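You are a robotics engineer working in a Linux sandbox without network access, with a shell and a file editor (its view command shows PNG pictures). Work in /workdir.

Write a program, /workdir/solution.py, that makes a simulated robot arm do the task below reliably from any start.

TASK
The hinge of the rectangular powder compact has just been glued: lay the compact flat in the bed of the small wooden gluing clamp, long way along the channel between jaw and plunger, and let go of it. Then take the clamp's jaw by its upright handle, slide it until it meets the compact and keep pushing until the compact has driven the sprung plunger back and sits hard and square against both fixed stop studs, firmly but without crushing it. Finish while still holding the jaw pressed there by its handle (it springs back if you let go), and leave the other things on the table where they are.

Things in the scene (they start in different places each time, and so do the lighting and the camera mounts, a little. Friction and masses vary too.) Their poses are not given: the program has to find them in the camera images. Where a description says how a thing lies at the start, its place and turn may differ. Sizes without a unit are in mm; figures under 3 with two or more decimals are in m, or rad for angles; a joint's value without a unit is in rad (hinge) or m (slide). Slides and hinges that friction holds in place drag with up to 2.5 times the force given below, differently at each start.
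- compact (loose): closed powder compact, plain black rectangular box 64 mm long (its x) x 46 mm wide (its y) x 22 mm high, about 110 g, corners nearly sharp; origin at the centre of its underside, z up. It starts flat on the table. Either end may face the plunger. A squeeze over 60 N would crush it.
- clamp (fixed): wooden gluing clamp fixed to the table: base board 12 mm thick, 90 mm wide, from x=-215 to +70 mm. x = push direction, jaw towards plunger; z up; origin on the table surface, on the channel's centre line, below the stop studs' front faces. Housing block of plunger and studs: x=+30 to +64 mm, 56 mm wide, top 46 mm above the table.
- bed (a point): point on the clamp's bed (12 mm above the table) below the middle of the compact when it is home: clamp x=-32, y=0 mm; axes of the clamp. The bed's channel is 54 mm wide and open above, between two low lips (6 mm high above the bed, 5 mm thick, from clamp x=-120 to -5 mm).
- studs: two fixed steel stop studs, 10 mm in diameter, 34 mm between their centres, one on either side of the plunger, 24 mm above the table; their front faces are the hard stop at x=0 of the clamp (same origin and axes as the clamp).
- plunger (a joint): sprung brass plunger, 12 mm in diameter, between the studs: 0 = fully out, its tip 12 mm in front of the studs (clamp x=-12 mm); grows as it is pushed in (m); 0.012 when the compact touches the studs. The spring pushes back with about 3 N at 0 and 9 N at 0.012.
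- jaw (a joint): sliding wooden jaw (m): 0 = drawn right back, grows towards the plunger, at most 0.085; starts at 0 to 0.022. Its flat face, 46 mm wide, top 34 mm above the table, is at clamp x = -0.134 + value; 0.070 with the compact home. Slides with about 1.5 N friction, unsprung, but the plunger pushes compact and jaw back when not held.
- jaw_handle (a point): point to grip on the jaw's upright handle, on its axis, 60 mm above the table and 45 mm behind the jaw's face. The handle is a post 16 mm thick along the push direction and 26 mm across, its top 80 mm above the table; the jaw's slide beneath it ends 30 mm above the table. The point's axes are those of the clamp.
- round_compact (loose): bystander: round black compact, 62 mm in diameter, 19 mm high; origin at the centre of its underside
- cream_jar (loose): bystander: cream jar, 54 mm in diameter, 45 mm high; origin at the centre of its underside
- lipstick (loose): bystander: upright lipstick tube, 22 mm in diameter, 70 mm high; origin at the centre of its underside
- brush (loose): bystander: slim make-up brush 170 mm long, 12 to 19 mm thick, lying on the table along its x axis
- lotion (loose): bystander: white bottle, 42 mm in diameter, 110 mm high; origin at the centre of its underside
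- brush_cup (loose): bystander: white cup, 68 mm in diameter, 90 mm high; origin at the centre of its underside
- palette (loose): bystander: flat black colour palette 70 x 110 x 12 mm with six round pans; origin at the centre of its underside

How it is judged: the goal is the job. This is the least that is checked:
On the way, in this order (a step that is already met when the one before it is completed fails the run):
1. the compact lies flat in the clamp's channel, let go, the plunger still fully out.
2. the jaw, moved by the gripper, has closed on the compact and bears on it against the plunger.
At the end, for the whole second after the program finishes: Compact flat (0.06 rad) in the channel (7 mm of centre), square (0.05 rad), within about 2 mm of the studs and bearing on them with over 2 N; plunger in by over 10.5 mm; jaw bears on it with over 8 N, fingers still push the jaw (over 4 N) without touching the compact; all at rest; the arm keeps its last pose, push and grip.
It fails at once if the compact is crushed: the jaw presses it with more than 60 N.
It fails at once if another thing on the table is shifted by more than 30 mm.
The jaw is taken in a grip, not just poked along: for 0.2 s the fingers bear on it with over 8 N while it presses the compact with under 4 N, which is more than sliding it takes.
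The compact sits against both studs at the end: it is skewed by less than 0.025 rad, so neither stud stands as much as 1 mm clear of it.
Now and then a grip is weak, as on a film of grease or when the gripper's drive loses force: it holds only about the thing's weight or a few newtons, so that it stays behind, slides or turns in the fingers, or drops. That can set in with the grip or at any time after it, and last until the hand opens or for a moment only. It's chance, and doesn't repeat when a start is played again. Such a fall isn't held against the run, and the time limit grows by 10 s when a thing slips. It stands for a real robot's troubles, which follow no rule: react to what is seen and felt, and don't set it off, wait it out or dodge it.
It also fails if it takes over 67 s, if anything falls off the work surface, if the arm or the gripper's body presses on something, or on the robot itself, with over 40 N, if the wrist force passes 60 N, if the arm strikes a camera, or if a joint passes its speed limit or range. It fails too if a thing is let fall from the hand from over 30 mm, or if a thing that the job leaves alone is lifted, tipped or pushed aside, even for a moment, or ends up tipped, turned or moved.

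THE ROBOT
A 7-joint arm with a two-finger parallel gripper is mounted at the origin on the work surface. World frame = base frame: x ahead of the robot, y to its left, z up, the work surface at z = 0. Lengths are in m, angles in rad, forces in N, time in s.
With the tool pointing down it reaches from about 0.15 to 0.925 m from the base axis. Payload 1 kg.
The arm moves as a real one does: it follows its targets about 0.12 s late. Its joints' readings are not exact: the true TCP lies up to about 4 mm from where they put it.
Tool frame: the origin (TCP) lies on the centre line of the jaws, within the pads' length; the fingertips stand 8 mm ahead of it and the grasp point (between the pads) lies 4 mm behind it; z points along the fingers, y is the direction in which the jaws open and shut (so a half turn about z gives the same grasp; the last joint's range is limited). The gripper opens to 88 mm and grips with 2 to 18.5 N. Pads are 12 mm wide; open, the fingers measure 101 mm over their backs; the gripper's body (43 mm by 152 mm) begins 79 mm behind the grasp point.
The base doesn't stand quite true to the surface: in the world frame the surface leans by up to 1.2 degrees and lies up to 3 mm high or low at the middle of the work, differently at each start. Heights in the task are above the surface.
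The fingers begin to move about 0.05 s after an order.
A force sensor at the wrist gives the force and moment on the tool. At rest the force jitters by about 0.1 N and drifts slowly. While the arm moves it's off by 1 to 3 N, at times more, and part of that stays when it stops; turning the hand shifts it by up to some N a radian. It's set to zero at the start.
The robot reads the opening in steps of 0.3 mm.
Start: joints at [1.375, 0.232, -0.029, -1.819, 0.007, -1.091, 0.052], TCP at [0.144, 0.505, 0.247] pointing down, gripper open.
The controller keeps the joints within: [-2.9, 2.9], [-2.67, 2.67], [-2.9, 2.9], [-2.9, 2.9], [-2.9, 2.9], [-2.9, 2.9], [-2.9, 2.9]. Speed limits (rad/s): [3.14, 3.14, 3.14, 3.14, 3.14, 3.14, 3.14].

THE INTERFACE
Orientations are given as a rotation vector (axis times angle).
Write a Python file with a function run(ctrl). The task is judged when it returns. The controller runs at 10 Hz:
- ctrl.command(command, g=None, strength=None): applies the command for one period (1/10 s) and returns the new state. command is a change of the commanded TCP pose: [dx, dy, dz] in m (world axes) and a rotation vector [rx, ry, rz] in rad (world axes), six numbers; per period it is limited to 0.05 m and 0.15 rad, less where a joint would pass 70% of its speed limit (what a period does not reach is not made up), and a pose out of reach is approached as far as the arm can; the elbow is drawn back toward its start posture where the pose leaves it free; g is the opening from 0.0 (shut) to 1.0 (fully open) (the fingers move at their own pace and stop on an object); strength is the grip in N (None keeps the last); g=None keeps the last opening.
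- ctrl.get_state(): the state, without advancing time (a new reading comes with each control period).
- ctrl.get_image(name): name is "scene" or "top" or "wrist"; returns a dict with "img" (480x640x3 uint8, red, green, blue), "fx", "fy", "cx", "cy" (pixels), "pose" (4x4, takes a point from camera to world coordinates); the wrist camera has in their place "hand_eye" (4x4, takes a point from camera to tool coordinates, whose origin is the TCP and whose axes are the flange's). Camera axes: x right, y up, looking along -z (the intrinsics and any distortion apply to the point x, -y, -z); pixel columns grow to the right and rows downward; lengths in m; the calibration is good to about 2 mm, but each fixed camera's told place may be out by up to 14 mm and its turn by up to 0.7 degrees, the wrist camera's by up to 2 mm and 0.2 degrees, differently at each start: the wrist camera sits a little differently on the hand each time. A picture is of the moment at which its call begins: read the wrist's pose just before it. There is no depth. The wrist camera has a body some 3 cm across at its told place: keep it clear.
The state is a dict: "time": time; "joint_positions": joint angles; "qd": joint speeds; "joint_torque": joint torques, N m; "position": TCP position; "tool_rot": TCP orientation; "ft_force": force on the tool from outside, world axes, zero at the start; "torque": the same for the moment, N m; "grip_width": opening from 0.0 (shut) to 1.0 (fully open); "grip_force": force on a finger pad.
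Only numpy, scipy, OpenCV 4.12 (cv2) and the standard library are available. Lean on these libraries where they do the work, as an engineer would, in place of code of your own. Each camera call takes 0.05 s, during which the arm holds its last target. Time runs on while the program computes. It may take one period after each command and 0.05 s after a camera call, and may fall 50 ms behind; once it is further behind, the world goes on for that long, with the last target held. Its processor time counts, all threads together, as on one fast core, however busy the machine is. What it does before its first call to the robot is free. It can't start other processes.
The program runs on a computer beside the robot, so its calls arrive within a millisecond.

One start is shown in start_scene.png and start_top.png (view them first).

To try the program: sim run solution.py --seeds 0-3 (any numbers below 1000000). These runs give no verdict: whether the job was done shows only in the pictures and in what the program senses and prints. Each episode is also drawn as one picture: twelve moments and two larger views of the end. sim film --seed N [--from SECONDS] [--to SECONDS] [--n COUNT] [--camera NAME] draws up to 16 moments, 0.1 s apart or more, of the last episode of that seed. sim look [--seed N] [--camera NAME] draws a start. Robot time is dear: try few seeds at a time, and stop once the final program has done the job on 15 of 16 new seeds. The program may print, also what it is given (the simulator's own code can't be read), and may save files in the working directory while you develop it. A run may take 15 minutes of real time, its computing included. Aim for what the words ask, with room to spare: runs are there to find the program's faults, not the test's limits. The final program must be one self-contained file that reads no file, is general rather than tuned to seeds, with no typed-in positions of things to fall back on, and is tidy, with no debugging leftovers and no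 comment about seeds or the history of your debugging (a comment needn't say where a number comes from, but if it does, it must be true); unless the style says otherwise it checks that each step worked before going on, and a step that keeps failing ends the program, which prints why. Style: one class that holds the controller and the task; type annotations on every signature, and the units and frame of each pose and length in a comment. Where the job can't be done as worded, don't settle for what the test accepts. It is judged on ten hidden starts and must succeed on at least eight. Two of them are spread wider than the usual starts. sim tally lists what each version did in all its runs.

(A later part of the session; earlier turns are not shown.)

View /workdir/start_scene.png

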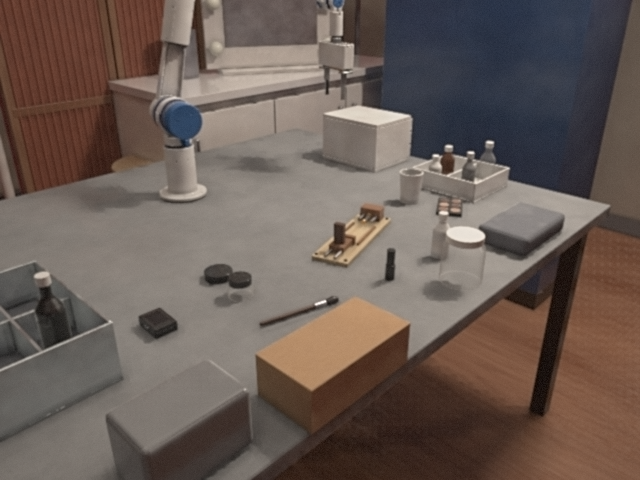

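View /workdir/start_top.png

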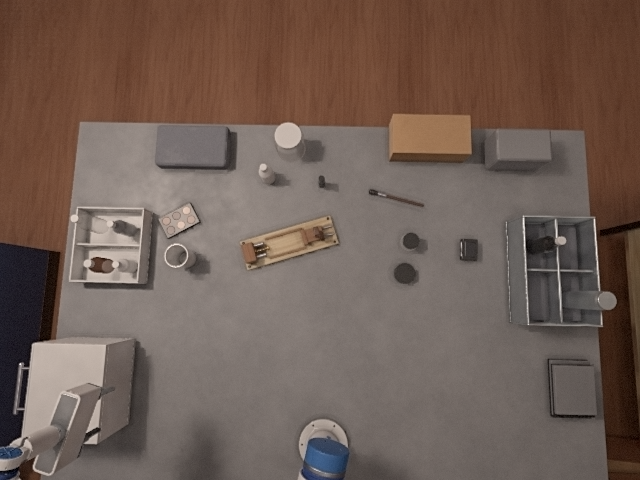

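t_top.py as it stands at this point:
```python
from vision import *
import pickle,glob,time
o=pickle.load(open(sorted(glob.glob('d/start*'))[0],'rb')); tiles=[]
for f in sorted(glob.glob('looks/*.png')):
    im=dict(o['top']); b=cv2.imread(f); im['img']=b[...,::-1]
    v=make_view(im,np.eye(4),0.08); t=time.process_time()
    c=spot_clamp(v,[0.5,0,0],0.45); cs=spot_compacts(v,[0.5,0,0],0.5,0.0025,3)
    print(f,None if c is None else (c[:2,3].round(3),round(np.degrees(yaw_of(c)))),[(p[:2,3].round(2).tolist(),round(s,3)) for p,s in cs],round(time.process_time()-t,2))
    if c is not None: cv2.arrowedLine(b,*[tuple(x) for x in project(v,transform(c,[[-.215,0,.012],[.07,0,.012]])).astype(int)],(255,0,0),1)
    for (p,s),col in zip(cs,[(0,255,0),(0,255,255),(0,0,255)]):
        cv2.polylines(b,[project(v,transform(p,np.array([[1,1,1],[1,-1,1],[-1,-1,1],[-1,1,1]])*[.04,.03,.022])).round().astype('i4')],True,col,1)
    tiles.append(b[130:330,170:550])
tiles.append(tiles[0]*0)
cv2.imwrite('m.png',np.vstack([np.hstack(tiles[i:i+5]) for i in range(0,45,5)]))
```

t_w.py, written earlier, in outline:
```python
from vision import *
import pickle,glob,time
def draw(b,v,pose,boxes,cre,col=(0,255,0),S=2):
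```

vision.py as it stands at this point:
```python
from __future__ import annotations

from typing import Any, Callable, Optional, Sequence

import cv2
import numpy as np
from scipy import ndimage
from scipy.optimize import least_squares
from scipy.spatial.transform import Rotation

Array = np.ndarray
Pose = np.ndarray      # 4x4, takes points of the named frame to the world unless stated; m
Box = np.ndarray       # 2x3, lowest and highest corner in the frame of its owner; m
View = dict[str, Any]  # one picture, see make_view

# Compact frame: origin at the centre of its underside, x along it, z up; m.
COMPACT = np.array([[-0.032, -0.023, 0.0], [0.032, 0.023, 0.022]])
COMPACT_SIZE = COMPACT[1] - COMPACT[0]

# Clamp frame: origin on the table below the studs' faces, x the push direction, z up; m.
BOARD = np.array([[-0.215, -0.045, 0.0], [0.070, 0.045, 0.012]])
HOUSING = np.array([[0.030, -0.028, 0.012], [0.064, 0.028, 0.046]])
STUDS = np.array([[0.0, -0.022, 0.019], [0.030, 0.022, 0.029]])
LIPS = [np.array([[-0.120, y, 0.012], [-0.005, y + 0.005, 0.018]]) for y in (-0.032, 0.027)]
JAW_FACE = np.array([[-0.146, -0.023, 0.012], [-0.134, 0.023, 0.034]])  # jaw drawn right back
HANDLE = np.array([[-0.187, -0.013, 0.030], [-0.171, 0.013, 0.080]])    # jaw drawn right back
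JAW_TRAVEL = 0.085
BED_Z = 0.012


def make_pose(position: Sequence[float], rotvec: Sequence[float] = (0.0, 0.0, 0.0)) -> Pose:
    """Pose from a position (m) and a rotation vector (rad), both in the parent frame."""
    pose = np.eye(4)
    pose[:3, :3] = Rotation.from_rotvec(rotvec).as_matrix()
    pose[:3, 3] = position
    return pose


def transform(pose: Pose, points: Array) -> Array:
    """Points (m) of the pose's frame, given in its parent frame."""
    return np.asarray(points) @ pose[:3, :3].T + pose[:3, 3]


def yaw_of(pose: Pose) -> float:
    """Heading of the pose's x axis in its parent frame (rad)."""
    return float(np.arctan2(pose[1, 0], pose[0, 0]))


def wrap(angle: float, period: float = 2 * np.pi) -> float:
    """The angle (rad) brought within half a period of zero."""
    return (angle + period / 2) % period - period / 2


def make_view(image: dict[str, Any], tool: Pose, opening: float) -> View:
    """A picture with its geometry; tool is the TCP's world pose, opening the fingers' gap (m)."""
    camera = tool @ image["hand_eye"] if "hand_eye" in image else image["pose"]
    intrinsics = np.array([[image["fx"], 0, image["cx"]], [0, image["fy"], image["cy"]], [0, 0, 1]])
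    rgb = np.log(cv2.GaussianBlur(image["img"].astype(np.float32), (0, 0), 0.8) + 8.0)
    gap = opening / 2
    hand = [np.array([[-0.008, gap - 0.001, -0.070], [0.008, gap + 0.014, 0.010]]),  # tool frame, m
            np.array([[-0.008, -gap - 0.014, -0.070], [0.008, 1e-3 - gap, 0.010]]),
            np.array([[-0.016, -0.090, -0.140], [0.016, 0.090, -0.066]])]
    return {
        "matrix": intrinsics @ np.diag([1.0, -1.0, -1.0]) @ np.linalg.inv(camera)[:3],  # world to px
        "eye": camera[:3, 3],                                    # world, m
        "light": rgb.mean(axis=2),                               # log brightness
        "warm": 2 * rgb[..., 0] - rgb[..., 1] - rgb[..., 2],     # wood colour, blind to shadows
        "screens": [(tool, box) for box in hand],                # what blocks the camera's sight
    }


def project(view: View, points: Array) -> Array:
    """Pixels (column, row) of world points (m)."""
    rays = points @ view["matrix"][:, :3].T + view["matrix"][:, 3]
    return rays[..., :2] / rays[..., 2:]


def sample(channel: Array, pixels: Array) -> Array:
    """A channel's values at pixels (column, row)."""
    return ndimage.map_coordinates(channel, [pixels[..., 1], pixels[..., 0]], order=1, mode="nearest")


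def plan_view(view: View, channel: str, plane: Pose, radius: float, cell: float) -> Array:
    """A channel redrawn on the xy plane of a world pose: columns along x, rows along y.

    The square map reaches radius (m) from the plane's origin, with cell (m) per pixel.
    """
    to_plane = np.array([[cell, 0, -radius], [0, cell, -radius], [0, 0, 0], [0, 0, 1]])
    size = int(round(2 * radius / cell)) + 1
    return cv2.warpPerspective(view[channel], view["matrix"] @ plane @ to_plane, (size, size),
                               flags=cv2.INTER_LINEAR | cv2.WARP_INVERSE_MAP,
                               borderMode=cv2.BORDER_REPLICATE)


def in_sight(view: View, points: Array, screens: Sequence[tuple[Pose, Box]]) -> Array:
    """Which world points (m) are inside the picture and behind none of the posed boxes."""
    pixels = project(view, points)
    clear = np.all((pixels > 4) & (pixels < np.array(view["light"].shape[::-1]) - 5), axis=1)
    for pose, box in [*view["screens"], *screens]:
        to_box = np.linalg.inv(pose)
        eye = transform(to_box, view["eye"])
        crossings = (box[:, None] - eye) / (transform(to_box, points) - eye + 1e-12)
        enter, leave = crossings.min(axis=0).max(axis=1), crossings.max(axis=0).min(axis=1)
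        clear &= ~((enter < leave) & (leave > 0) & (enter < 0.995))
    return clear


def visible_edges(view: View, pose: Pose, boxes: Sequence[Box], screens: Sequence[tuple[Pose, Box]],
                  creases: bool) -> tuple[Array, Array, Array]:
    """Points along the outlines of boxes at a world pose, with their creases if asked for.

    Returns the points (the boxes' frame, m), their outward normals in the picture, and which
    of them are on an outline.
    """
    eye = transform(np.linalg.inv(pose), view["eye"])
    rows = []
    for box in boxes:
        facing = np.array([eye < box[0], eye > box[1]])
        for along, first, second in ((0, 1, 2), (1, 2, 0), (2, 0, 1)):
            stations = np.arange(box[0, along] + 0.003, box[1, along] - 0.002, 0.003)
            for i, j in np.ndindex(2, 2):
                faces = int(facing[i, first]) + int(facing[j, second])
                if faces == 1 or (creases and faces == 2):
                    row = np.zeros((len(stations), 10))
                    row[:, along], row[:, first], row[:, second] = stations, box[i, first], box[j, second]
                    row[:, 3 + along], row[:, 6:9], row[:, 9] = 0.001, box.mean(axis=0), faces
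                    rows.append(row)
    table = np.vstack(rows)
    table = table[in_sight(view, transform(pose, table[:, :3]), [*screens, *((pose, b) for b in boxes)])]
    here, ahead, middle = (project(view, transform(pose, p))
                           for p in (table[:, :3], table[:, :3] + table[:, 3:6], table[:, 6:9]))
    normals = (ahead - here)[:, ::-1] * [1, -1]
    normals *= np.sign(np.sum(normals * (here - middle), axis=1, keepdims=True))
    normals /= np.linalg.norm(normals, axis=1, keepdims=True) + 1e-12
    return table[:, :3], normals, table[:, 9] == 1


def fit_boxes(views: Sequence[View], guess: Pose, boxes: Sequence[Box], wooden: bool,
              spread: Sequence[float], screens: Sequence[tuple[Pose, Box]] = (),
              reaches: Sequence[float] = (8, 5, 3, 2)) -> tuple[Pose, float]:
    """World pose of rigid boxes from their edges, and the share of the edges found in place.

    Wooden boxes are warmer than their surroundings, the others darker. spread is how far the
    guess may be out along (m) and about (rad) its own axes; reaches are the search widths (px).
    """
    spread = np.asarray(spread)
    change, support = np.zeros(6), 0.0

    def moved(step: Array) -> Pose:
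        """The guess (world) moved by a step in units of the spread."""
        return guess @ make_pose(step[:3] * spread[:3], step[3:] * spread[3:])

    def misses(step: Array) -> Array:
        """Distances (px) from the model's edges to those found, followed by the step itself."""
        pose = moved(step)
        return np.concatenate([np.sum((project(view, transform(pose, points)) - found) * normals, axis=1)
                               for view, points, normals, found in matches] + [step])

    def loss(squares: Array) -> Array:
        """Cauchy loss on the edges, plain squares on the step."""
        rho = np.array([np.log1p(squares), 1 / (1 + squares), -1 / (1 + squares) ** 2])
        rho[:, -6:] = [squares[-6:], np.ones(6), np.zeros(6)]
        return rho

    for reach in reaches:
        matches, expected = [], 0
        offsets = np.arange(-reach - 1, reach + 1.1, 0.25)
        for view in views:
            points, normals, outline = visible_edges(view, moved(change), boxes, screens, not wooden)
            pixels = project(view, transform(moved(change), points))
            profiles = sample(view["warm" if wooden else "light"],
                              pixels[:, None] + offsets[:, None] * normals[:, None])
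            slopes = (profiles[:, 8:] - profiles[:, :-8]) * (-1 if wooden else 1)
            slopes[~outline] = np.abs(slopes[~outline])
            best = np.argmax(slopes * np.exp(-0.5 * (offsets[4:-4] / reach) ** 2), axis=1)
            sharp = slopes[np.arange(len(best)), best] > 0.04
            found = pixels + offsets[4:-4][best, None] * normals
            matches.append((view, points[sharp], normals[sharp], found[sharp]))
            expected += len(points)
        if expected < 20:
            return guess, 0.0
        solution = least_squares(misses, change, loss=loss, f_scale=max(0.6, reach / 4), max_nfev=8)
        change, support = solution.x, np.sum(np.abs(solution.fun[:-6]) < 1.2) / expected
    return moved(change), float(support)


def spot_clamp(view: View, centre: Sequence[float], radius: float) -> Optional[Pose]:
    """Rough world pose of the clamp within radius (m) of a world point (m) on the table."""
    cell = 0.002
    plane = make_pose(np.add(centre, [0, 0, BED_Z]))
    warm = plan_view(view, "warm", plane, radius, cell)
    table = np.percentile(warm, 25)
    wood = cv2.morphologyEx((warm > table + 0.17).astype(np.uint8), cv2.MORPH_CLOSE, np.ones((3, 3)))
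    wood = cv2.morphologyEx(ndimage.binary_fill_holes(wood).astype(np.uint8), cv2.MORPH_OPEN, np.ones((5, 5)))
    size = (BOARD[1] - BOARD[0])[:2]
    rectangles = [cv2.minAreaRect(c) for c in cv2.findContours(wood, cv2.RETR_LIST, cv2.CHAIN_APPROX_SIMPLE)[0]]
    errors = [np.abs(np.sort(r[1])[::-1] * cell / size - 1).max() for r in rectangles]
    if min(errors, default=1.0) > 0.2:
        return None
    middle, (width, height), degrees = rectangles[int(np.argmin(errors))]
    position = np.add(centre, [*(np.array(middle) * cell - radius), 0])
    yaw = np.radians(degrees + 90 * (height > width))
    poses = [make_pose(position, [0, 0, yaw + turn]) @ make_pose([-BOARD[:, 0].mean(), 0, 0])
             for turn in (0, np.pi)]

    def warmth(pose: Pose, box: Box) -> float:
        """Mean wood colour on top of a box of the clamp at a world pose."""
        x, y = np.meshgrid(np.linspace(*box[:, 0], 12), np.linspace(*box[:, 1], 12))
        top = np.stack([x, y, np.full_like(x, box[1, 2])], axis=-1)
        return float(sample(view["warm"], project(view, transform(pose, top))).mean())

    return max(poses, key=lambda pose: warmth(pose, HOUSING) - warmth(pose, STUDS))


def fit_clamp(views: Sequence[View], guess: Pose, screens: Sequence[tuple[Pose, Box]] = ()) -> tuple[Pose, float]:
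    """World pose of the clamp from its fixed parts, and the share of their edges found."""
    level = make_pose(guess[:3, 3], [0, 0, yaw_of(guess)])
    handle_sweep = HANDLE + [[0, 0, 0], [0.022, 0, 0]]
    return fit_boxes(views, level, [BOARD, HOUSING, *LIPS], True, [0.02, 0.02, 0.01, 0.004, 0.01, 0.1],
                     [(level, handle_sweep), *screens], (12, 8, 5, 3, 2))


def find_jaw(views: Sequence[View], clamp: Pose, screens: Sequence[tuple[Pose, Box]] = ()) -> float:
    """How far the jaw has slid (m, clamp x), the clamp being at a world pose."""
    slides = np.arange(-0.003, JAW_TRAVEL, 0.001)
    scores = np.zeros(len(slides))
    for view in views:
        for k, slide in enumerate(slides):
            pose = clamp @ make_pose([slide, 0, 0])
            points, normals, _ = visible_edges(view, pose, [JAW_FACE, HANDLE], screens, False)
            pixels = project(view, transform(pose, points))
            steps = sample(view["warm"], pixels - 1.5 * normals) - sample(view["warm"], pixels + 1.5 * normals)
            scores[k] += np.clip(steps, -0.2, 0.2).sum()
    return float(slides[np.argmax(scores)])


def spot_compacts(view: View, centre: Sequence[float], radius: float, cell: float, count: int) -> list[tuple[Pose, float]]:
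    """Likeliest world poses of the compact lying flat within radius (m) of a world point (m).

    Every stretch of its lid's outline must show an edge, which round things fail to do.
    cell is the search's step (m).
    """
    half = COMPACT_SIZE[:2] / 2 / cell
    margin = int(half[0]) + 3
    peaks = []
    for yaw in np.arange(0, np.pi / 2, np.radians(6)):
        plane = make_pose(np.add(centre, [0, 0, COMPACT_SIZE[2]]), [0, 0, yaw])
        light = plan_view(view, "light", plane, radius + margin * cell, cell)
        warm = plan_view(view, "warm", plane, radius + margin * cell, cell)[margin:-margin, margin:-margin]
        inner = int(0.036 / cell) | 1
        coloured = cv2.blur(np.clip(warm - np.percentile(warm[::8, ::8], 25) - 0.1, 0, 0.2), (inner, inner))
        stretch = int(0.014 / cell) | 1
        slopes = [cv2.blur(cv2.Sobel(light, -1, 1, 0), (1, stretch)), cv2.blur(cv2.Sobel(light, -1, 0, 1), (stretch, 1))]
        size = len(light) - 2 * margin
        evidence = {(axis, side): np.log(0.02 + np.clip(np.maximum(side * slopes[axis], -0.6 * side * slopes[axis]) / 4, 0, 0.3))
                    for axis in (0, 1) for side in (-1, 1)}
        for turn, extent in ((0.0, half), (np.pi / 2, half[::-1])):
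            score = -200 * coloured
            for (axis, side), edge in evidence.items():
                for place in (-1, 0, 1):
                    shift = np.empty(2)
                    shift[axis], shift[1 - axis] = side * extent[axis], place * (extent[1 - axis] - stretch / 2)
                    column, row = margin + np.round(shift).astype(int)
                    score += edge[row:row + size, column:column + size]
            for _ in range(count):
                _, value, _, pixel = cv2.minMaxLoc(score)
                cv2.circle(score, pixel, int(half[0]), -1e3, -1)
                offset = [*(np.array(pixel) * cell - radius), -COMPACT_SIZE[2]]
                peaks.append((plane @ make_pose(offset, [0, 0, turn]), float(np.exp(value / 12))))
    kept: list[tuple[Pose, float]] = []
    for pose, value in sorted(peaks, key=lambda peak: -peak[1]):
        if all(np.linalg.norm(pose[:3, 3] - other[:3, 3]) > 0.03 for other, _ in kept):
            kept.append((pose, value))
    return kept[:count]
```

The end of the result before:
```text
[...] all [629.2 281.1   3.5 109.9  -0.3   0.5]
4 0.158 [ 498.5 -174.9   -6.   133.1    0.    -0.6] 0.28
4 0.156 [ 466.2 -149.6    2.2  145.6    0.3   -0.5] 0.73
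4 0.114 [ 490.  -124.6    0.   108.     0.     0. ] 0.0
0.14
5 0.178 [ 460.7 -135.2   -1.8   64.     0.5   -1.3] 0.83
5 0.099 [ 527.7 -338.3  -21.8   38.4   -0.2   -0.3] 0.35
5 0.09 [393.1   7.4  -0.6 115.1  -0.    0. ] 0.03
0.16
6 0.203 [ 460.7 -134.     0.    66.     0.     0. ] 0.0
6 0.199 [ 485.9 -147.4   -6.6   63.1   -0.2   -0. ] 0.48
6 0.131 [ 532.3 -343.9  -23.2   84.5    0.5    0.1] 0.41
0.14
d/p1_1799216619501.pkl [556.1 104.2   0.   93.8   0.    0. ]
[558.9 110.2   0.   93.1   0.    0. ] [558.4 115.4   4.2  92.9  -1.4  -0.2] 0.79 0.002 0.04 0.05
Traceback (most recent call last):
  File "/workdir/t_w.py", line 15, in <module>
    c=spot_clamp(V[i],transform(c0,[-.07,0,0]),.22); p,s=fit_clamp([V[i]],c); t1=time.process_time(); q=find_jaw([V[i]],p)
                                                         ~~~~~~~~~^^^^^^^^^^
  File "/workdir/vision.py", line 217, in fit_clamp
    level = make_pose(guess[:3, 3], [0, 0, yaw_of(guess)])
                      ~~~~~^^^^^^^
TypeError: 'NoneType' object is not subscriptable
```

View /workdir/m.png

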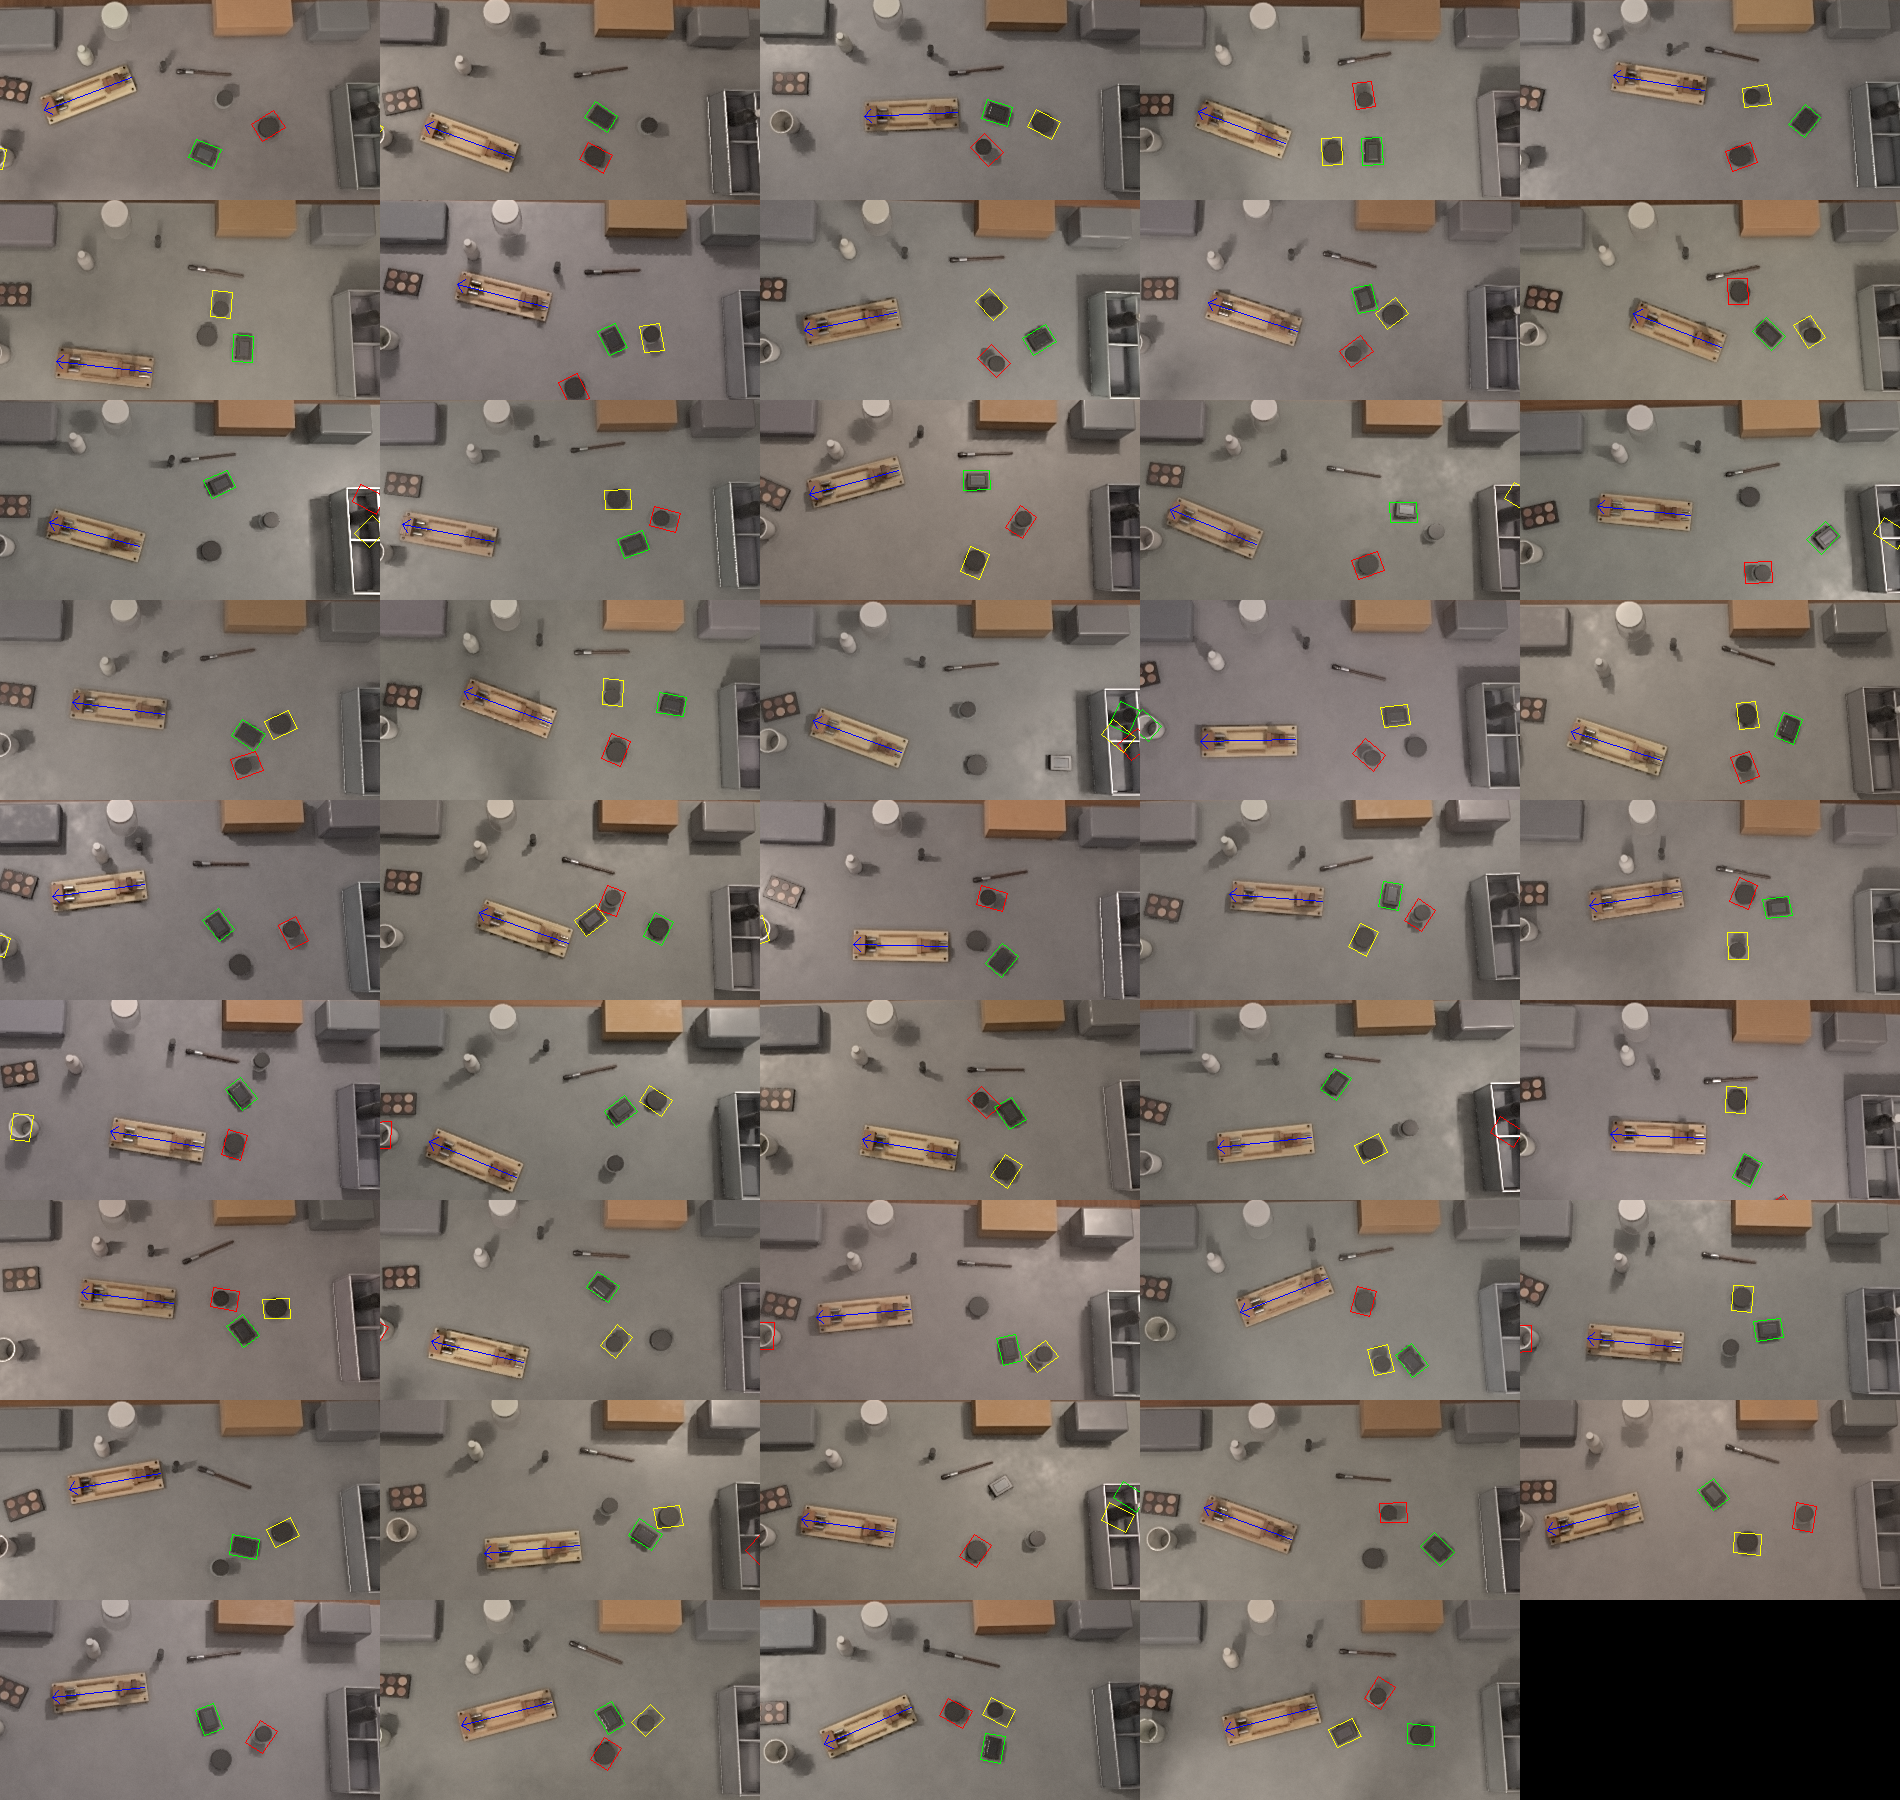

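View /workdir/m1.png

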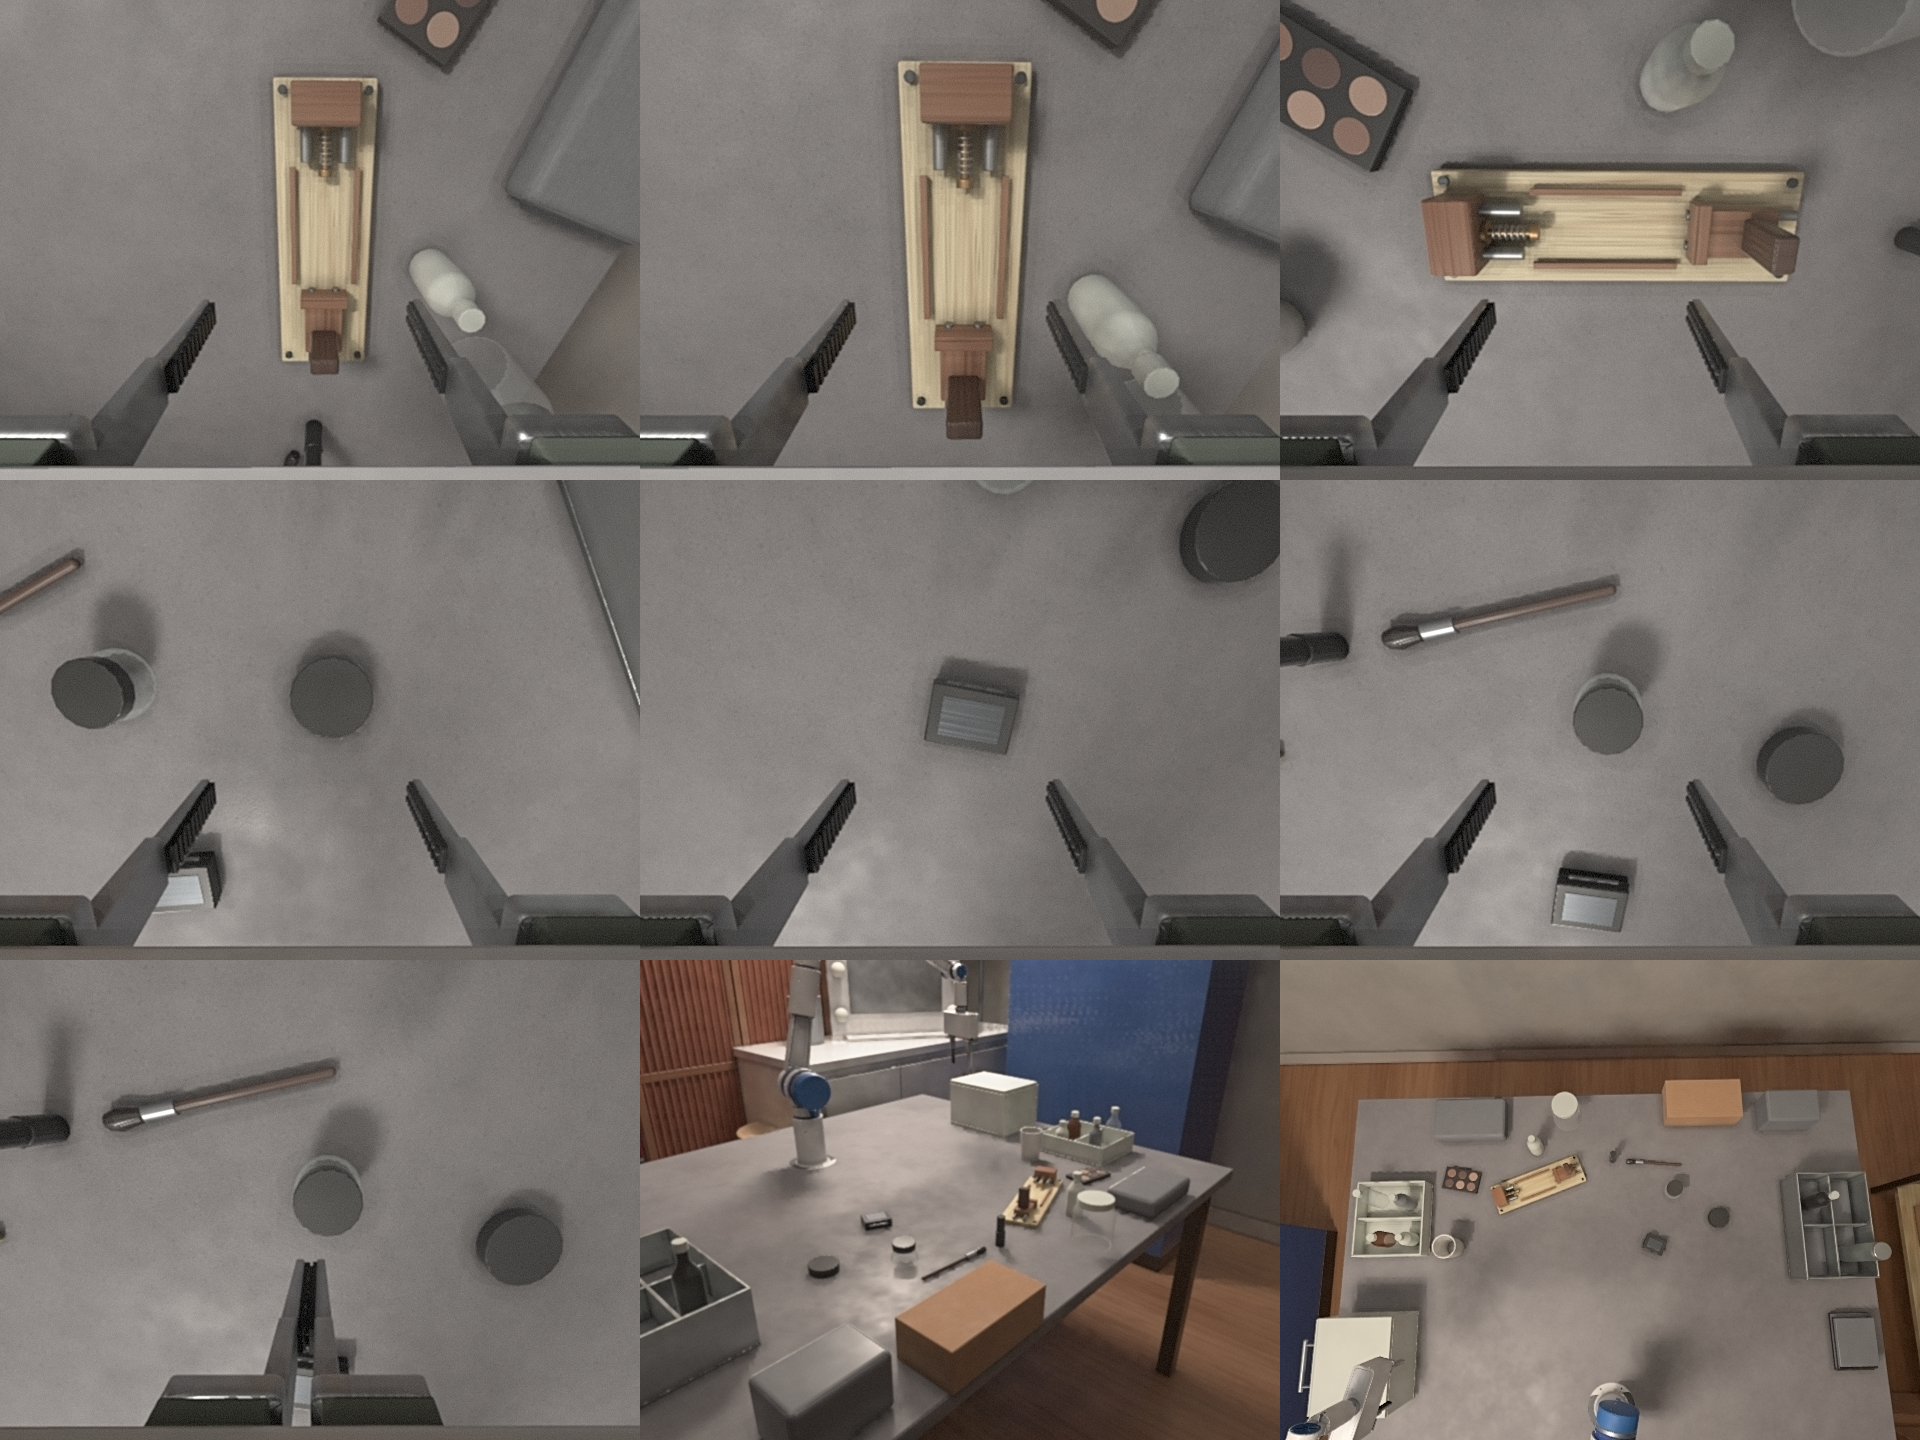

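```bash
cd /workdir; python3 - <<'E'
s=open('vision.py').read()
s=s.replace("""cv2.MORPH_CLOSE, np.ones((3, 3)))
    wood = cv2.morphologyEx(ndimage.binary_fill_holes(wood).astype(np.uint8), cv2.MORPH_OPEN, np.ones((5, 5)))""","""cv2.MORPH_CLOSE, np.ones((7, 7)))
    wood = cv2.morphologyEx(ndimage.binary_fill_holes(wood).astype(np.uint8), cv2.MORPH_OPEN,
                            cv2.getStructuringElement(cv2.MORPH_ELLIPSE, (35, 35)))""")
open('vision.py','w').write(s)
E
python3 t_top.py | cut -c1-50 | paste - - - ; python3 t_w.py | grep -v '^[456] '
```

View /workdir/m1.png

```text
looks/t01.png (array([0.616, 0.297]), 110) [([0.45	looks/t02.png (array([0.521, 0.294]), 69) [([0.56,	looks/t03.png (array([0.571, 0.109]), 91) [([0.57,
looks/t04.png (array([0.562, 0.255]), 69) [([0.46,	looks/t05.png (array([0.686, 0.143]), 79) [([0.55,	looks/t06.png (array([0.429, 0.252]), 82) [([0.47,
looks/t07.png (array([0.653, 0.193]), 74) [([0.49,	looks/t08.png (array([0.542, 0.291]), 100) [([0.49	looks/t10.png (array([0.592, 0.221]), 71) [([0.62,
looks/t11.png (array([0.551, 0.087]), 68) [([0.51,	looks/t12.png (array([0.536, 0.279]), 74) [([0.66,	looks/t13.png (array([0.536, 0.36 ]), 78) [([0.48,
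looks/t14.png (array([0.659, 0.283]), 104) [([0.68	looks/t15.png (array([0.569, 0.341]), 67) [([0.57,	looks/t16.png (array([0.593, 0.192]), 83) [([0.49,
looks/t17.png (array([0.605, 0.208]), 82) [([0.5, 	looks/t18.png (array([0.623, 0.176]), 68) [([0.59,	looks/t19.png (array([0.535, 0.267]), 69) [([0.55,
looks/t20.png (array([0.497, 0.238]), 90) [([0.55,	looks/t21.png (array([0.504, 0.272]), 71) [([0.52,	looks/t22.png (array([0.644, 0.269]), 96) [([0.54,
looks/t23.png (array([0.557, 0.128]), 70) [([0.52,	looks/t24.png (array([0.484, 0.142]), 88) [([0.43,	looks/t25.png (array([0.632, 0.154]), 84) [([0.62,
looks/t26.png (array([0.615, 0.215]), 97) [([0.59,	looks/t27.png (array([0.51 , 0.091]), 79) [([0.63,	looks/t28.png (array([0.469, 0.279]), 67) [([0.58,
looks/t29.png (array([0.488, 0.116]), 79) [([0.57,	looks/t30.png (array([0.483, 0.19 ]), 95) [([0.66,	looks/t31.png (array([0.511, 0.149]), 86) [([0.4, 
looks/t32.png (array([0.637, 0.181]), 82) [([0.52,	looks/t33.png (array([0.48, 0.27]), 76) [([0.65, -	looks/t34.png (array([0.574, 0.253]), 94) [([0.46,
looks/t35.png (array([0.608, 0.124]), 110) [([0.43	looks/t36.png (array([0.497, 0.22 ]), 83) [([0.52,	looks/t37.png (array([0.667, 0.217]), 99) [([0.47,
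looks/t38.png (array([0.462, 0.107]), 94) [([0.51,	looks/t39.png (array([0.555, 0.303]), 81) [([0.61,	looks/t40.png (array([0.574, 0.236]), 69) [([0.46,
looks/t41.png (array([0.549, 0.345]), 104) [([0.63	looks/t42.png (array([0.638, 0.268]), 95) [([0.56,	looks/t43.png (array([0.559, 0.181]), 104) [([0.56
looks/t44.png (array([0.514, 0.234]), 112) [([0.47	looks/t45.png (array([0.545, 0.168]), 103) [([0.5,	
d/p1_1799216597266.pkl [431.7 217.2   0.   84.4   0.    0. ]
[437.9 222.1   0.   83.7   0.    0. ] [437.9 223.3  14.6  83.7  -1.1   0.3] 0.74 0.022 0.05 0.05
[437.9 219.9   0.   83.6   0.    0. ] [437.6 220.4  12.2  83.6   0.    0.4] 0.78 0.025 0.05 0.05
[436.  232.    0.   83.9   0.    0. ] [436.5 223.6   6.8  83.7   0.3   0.5] 0.93 0.022 0.05 0.05
all [437.6 221.1  11.5  83.6   0.1   0.4]
0.16
0.16
0.15
d/p1_1799216608837.pkl [616.3 296.7   0.  110.3   0.    0. ]
[629.9 278.    0.  110.1   0.    0. ] [628.8 280.6   9.8 110.2  -2.3   0.1] 0.79 0.009 0.05 0.06
[630.  278.3   0.  110.1   0.    0. ] [628.8 280.3   6.2 109.9  -0.    0.2] 0.83 0.011 0.05 0.05
[626.2 290.7   0.  110.    0.    0. ] [627.5 285.3  -0.4 110.    0.7   0.1] 0.79 0.006 0.05 0.06
all [629.2 281.1   3.5 109.9  -0.4   0.5]
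0.14
0.16
0.15
d/p1_1799216619501.pkl [556.1 104.3   0.   93.8   0.    0. ]
[558.9 115.6   0.   92.9   0.    0. ] [558.4 115.4   4.3  92.9  -1.4  -0.2] 0.78 0.002 0.05 0.06
[558.3 125.9   0.   93.    0.    0. ] [558.7 119.5   4.   93.2  -0.1  -0.3] 0.78 0.0 0.05 0.05
[558.4 125.8   0.   93.2   0.    0. ] [558.1 116.8  -0.9  93.3  -0.   -0.1] 0.88 0.001 0.04 0.05
all [558.4 116.5   0.3  93.2  -0.1  -0.5]
0.17
0.18
0.17
```

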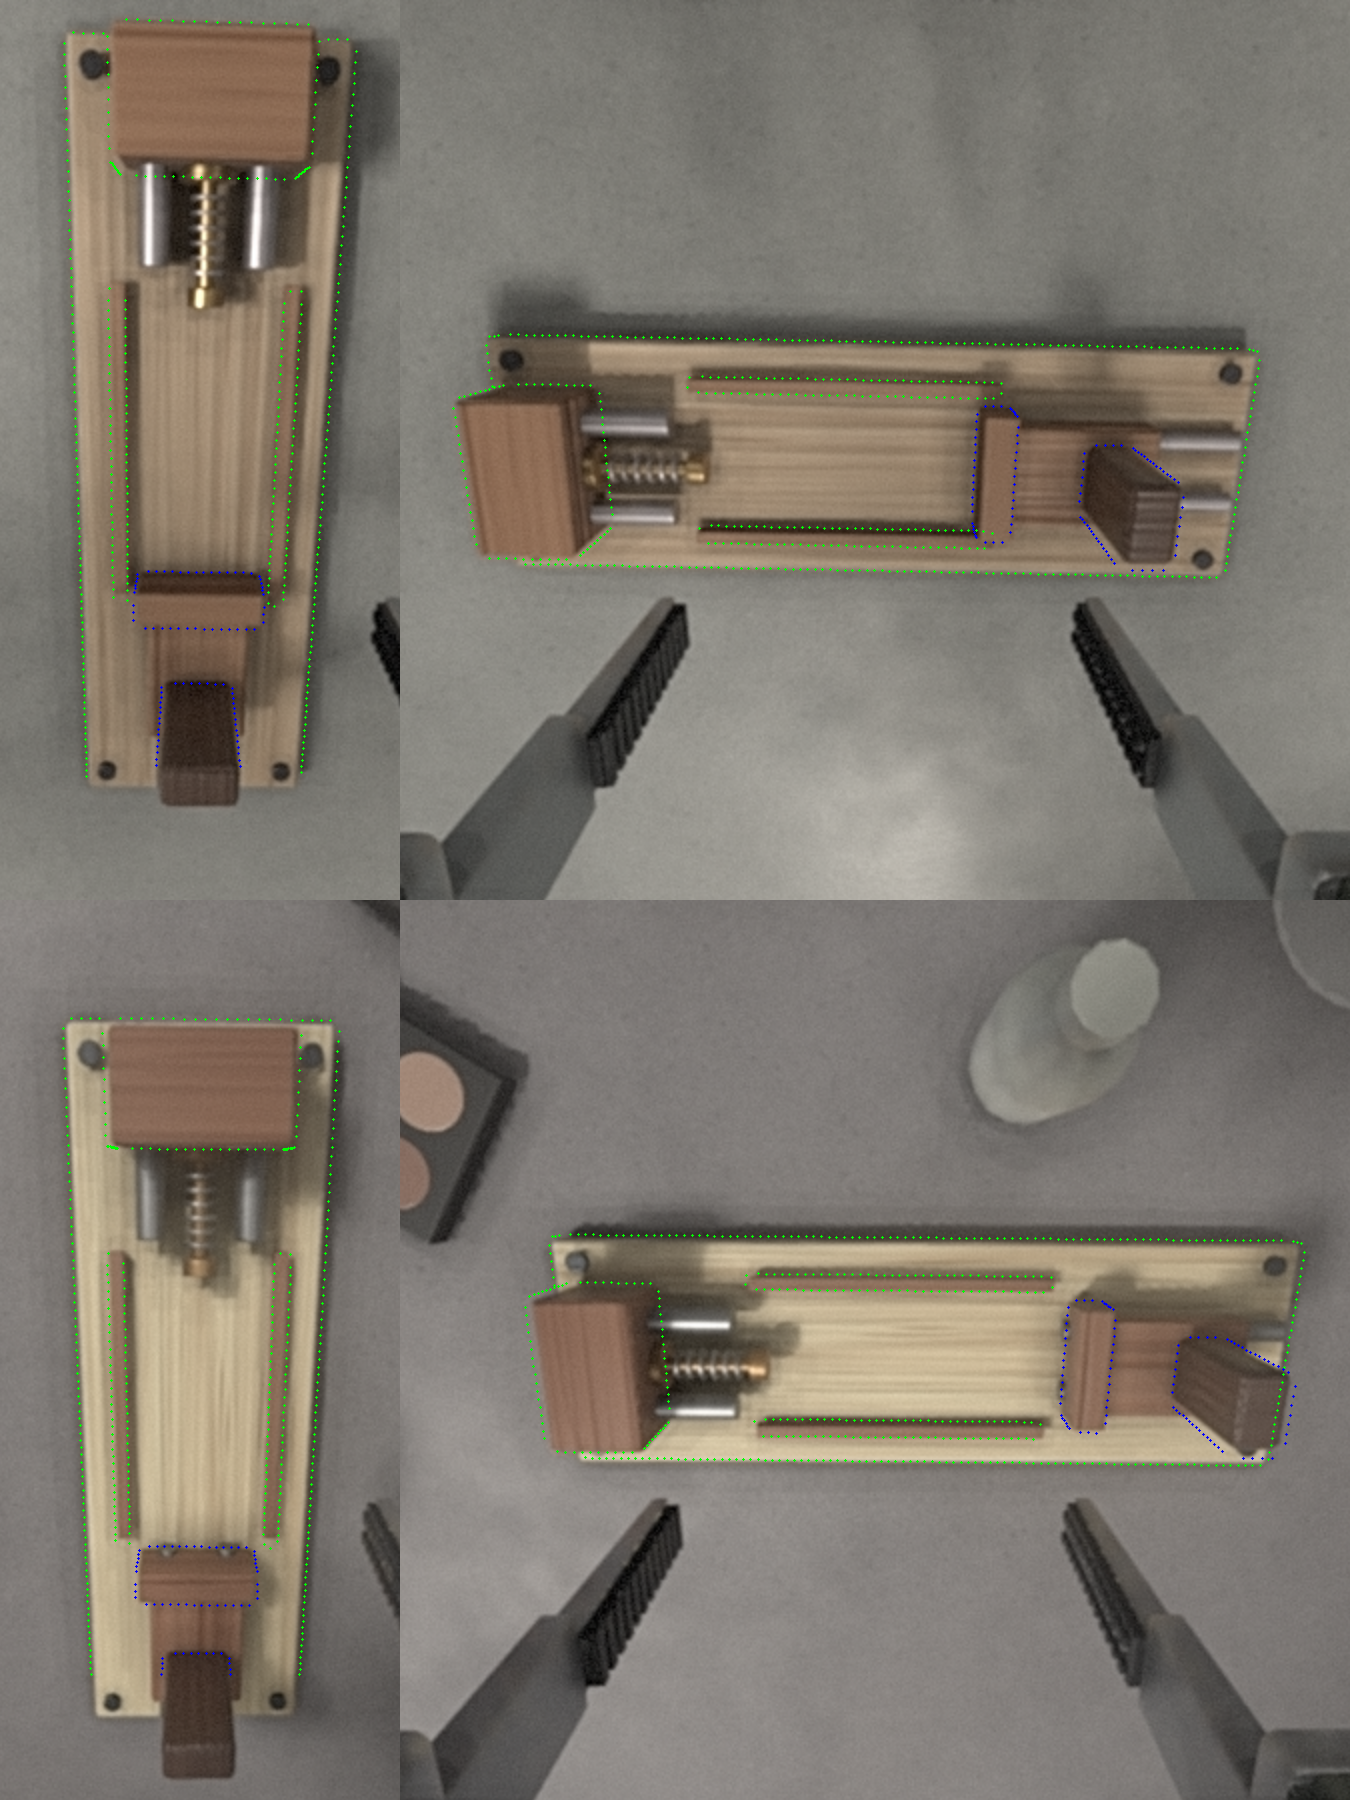

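```bash
cd /workdir; python3 - <<'E'
s=open('vision.py').read()
s=s.replace("np.array([[-0.016, -0.090, -0.140], [0.016, 0.090, -0.066]])]","np.array([[-0.012, -0.090, -0.140], [0.012, 0.090, -0.070]])]")
open('vision.py','w').write(s)
E
cat > t_b.py <<'E'
from t_w import *
import vision
for f in sorted(glob.glob('d/p1*')):
    o=pickle.load(open(f,'rb')); V=[make_view(w,make_pose(w['state']['position'],w['state']['tool_rot']),w['state']['grip_width']*.088) for w in o['w']]
    top=make_view(o['top'],np.eye(4),.08); c0=spot_clamp(top,[.5,0,0],.45); print(f)
    C=[None]+[spot_clamp(V[i],transform(c0,[-.07,0,0]),.22) for i in (1,2,3)]
    for mode in ('log','lin','linG','linRB'):
      for i in (1,2,3):
        I=cv2.GaussianBlur(o['w'][i]['img'].astype('f4'),(0,0),.8)
        if mode=='lin': V[i]['warm']=(2*I[...,0]-I[...,1]-I[...,2])/120
        if mode=='linG': V[i]['warm']=(I[...,0]-I[...,1])/40
        if mode=='linRB': V[i]['warm']=(I[...,0]-I[...,2])/100
        p,s=fit_clamp([V[i]],C[i]); p2,s2=fit_boxes([V[i]],p,[BOARD],True,[.02,.02,.02,.004,.01,.1],[(p,HOUSING),(p,HANDLE+[[0,0,0],[.022,0,0]])],(3,2))
        print(mode,desc(p),round(s,2),desc(p2),round(s2,2))
E
python3 t_b.py
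```

```text
d/p1_1799216597266.pkl
log [437.9 223.3  14.6  83.7  -1.1   0.3] 0.74 [438.  228.1  17.8  83.7  -0.3   0.3] 0.86
log [437.8 221.2  11.3  83.8  -1.3   0.4] 0.82 [437.9 224.   12.9  83.7  -0.9   0.3] 0.96
log [436.5 223.6   6.8  83.7   0.3   0.5] 0.93 [437.1 224.8   8.9  83.7   0.2   0.6] 0.96
lin [437.4 222.5   6.9  83.7  -0.1   0.1] 0.92 [437.4 222.4   6.7  83.7  -0.1   0.1] 1.0
lin [437.7 222.    6.4  83.6  -0.1   0.2] 0.91 [437.6 222.1   6.3  83.6  -0.1   0.3] 1.0
lin [435.6 223.8   5.6  83.7  -0.2   0. ] 0.9 [435.5 223.6   5.   83.7  -0.2  -0.1] 1.0
linG [437.5 222.6   7.   83.7  -0.    0.1] 0.94 [437.4 222.6   6.9  83.7  -0.    0.2] 1.0
linG [437.7 222.    6.4  83.6  -0.1   0.2] 0.92 [437.6 222.1   6.4  83.6  -0.1   0.3] 1.0
linG [435.6 223.8   5.6  83.7  -0.1   0.1] 0.93 [435.5 223.7   5.   83.7  -0.2  -0.1] 1.0
linRB [437.4 222.4   6.7  83.7  -0.1   0.1] 0.77 [437.3 222.3   6.6  83.7  -0.1   0.1] 1.0
linRB [437.6 222.    6.3  83.6  -0.1   0.2] 0.83 [437.6 222.1   6.2  83.6  -0.1   0.2] 1.0
linRB [435.5 223.8   5.5  83.7  -0.1  -0.2] 0.74 [435.5 223.6   5.1  83.7  -0.2  -0.3] 0.99
d/p1_1799216608837.pkl
log [628.8 280.6   9.8 110.2  -2.3   0.1] 0.79 [628.5 280.4  13.6 110.   -1.5   0.1] 0.92
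log [629.2 279.6   5.  110.1  -1.4   0.1] 0.76 [629.4 278.3   8.1 109.9  -1.1   0.1] 0.95
log [627.5 285.3  -0.4 110.    0.7   0.1] 0.79 [627.2 288.3   6.1 110.   -0.1   0.1] 0.94
lin [628.1 281.3  -1.9 110.    0.4   0.1] 0.99 [628.2 280.8  -1.3 110.   -0.1   0.1] 1.0
lin [628.3 281.   -1.7 110.   -0.    0.2] 0.99 [628.3 280.7  -1.5 110.   -0.2   0.2] 1.0
lin [626.  283.8  -2.7 110.   -0.3  -0.1] 0.91 [626.2 283.7  -3.  110.   -0.4  -0.2] 0.99
linG [628.3 280.9  -1.8 109.9   0.1   0.1] 1.0 [628.4 280.1  -1.1 110.   -0.4   0.2] 1.0
linG [628.3 281.   -1.6 109.9   0.    0.2] 1.0 [628.3 280.6  -1.3 110.   -0.2   0.3] 1.0
linG [625.9 284.   -3.3 110.1  -0.    0.1] 0.94 [626.1 283.8  -3.5 110.   -0.2  -0. ] 0.99
linRB [627.9 281.3  -1.9 110.    0.3  -0. ] 0.78 [628.1 280.8  -1.4 110.   -0.1   0. ] 1.0
linRB [628.3 280.6  -1.8 110.   -0.    0. ] 0.79 [628.4 280.4  -1.5 110.   -0.2   0.1] 1.0
linRB [626.  283.7  -2.6 110.   -0.4  -0.3] 0.68 [626.2 283.7  -2.8 109.9  -0.5  -0.5] 0.99
d/p1_1799216619501.pkl
log [558.4 115.4   4.3  92.9  -1.4  -0.2] 0.78 [558.8 116.8   8.8  93.1  -1.6  -0.2] 0.93
log [558.7 119.5   4.   93.2  -0.1  -0.3] 0.78 [558.8 120.5   4.4  93.2   0.1  -0.3] 1.0
log [558.1 116.8  -0.9  93.3  -0.   -0.1] 0.88 [558.7 117.2   1.   93.2  -0.5  -0.1] 0.95
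lin [559.1 116.   -1.5  93.2  -0.3  -0. ] 0.74 [559.  116.   -1.6  93.2  -0.3  -0. ] 1.0
lin [558.9 121.1  -1.6  93.2   0.   -0.1] 0.72 [559.2 116.6  -2.1  93.2  -0.2  -0.1] 1.0
lin [557.7 117.5  -2.7  93.3  -0.3  -0.4] 0.7 [557.5 116.1  -4.3  93.2  -0.5  -0.5] 0.97
linG [558.9 116.1  -1.6  93.2  -0.2  -0.1] 0.93 [559.  116.   -1.4  93.2  -0.4  -0.2] 1.0
linG [558.8 120.6  -1.5  93.2   0.2  -0.2] 0.94 [559.1 116.5  -2.   93.2  -0.2  -0.3] 1.0
linG [557.5 117.7  -2.8  93.3  -0.1  -0.4] 0.88 [557.4 116.3  -4.5  93.2  -0.4  -0.5] 0.97
linRB [559.1 115.9  -1.3  93.2  -0.4   0. ] 0.64 [559.  115.9  -1.5  93.2  -0.3  -0. ] 1.0
linRB [558.9 121.4  -1.7  93.2  -0.1  -0. ] 0.7 [559.2 116.7  -2.1  93.2  -0.3  -0. ] 0.99
linRB [557.8 117.5  -2.7  93.2  -0.3  -0.4] 0.6 [557.5 116.1  -4.4  93.1  -0.5  -0.5] 0.96
```

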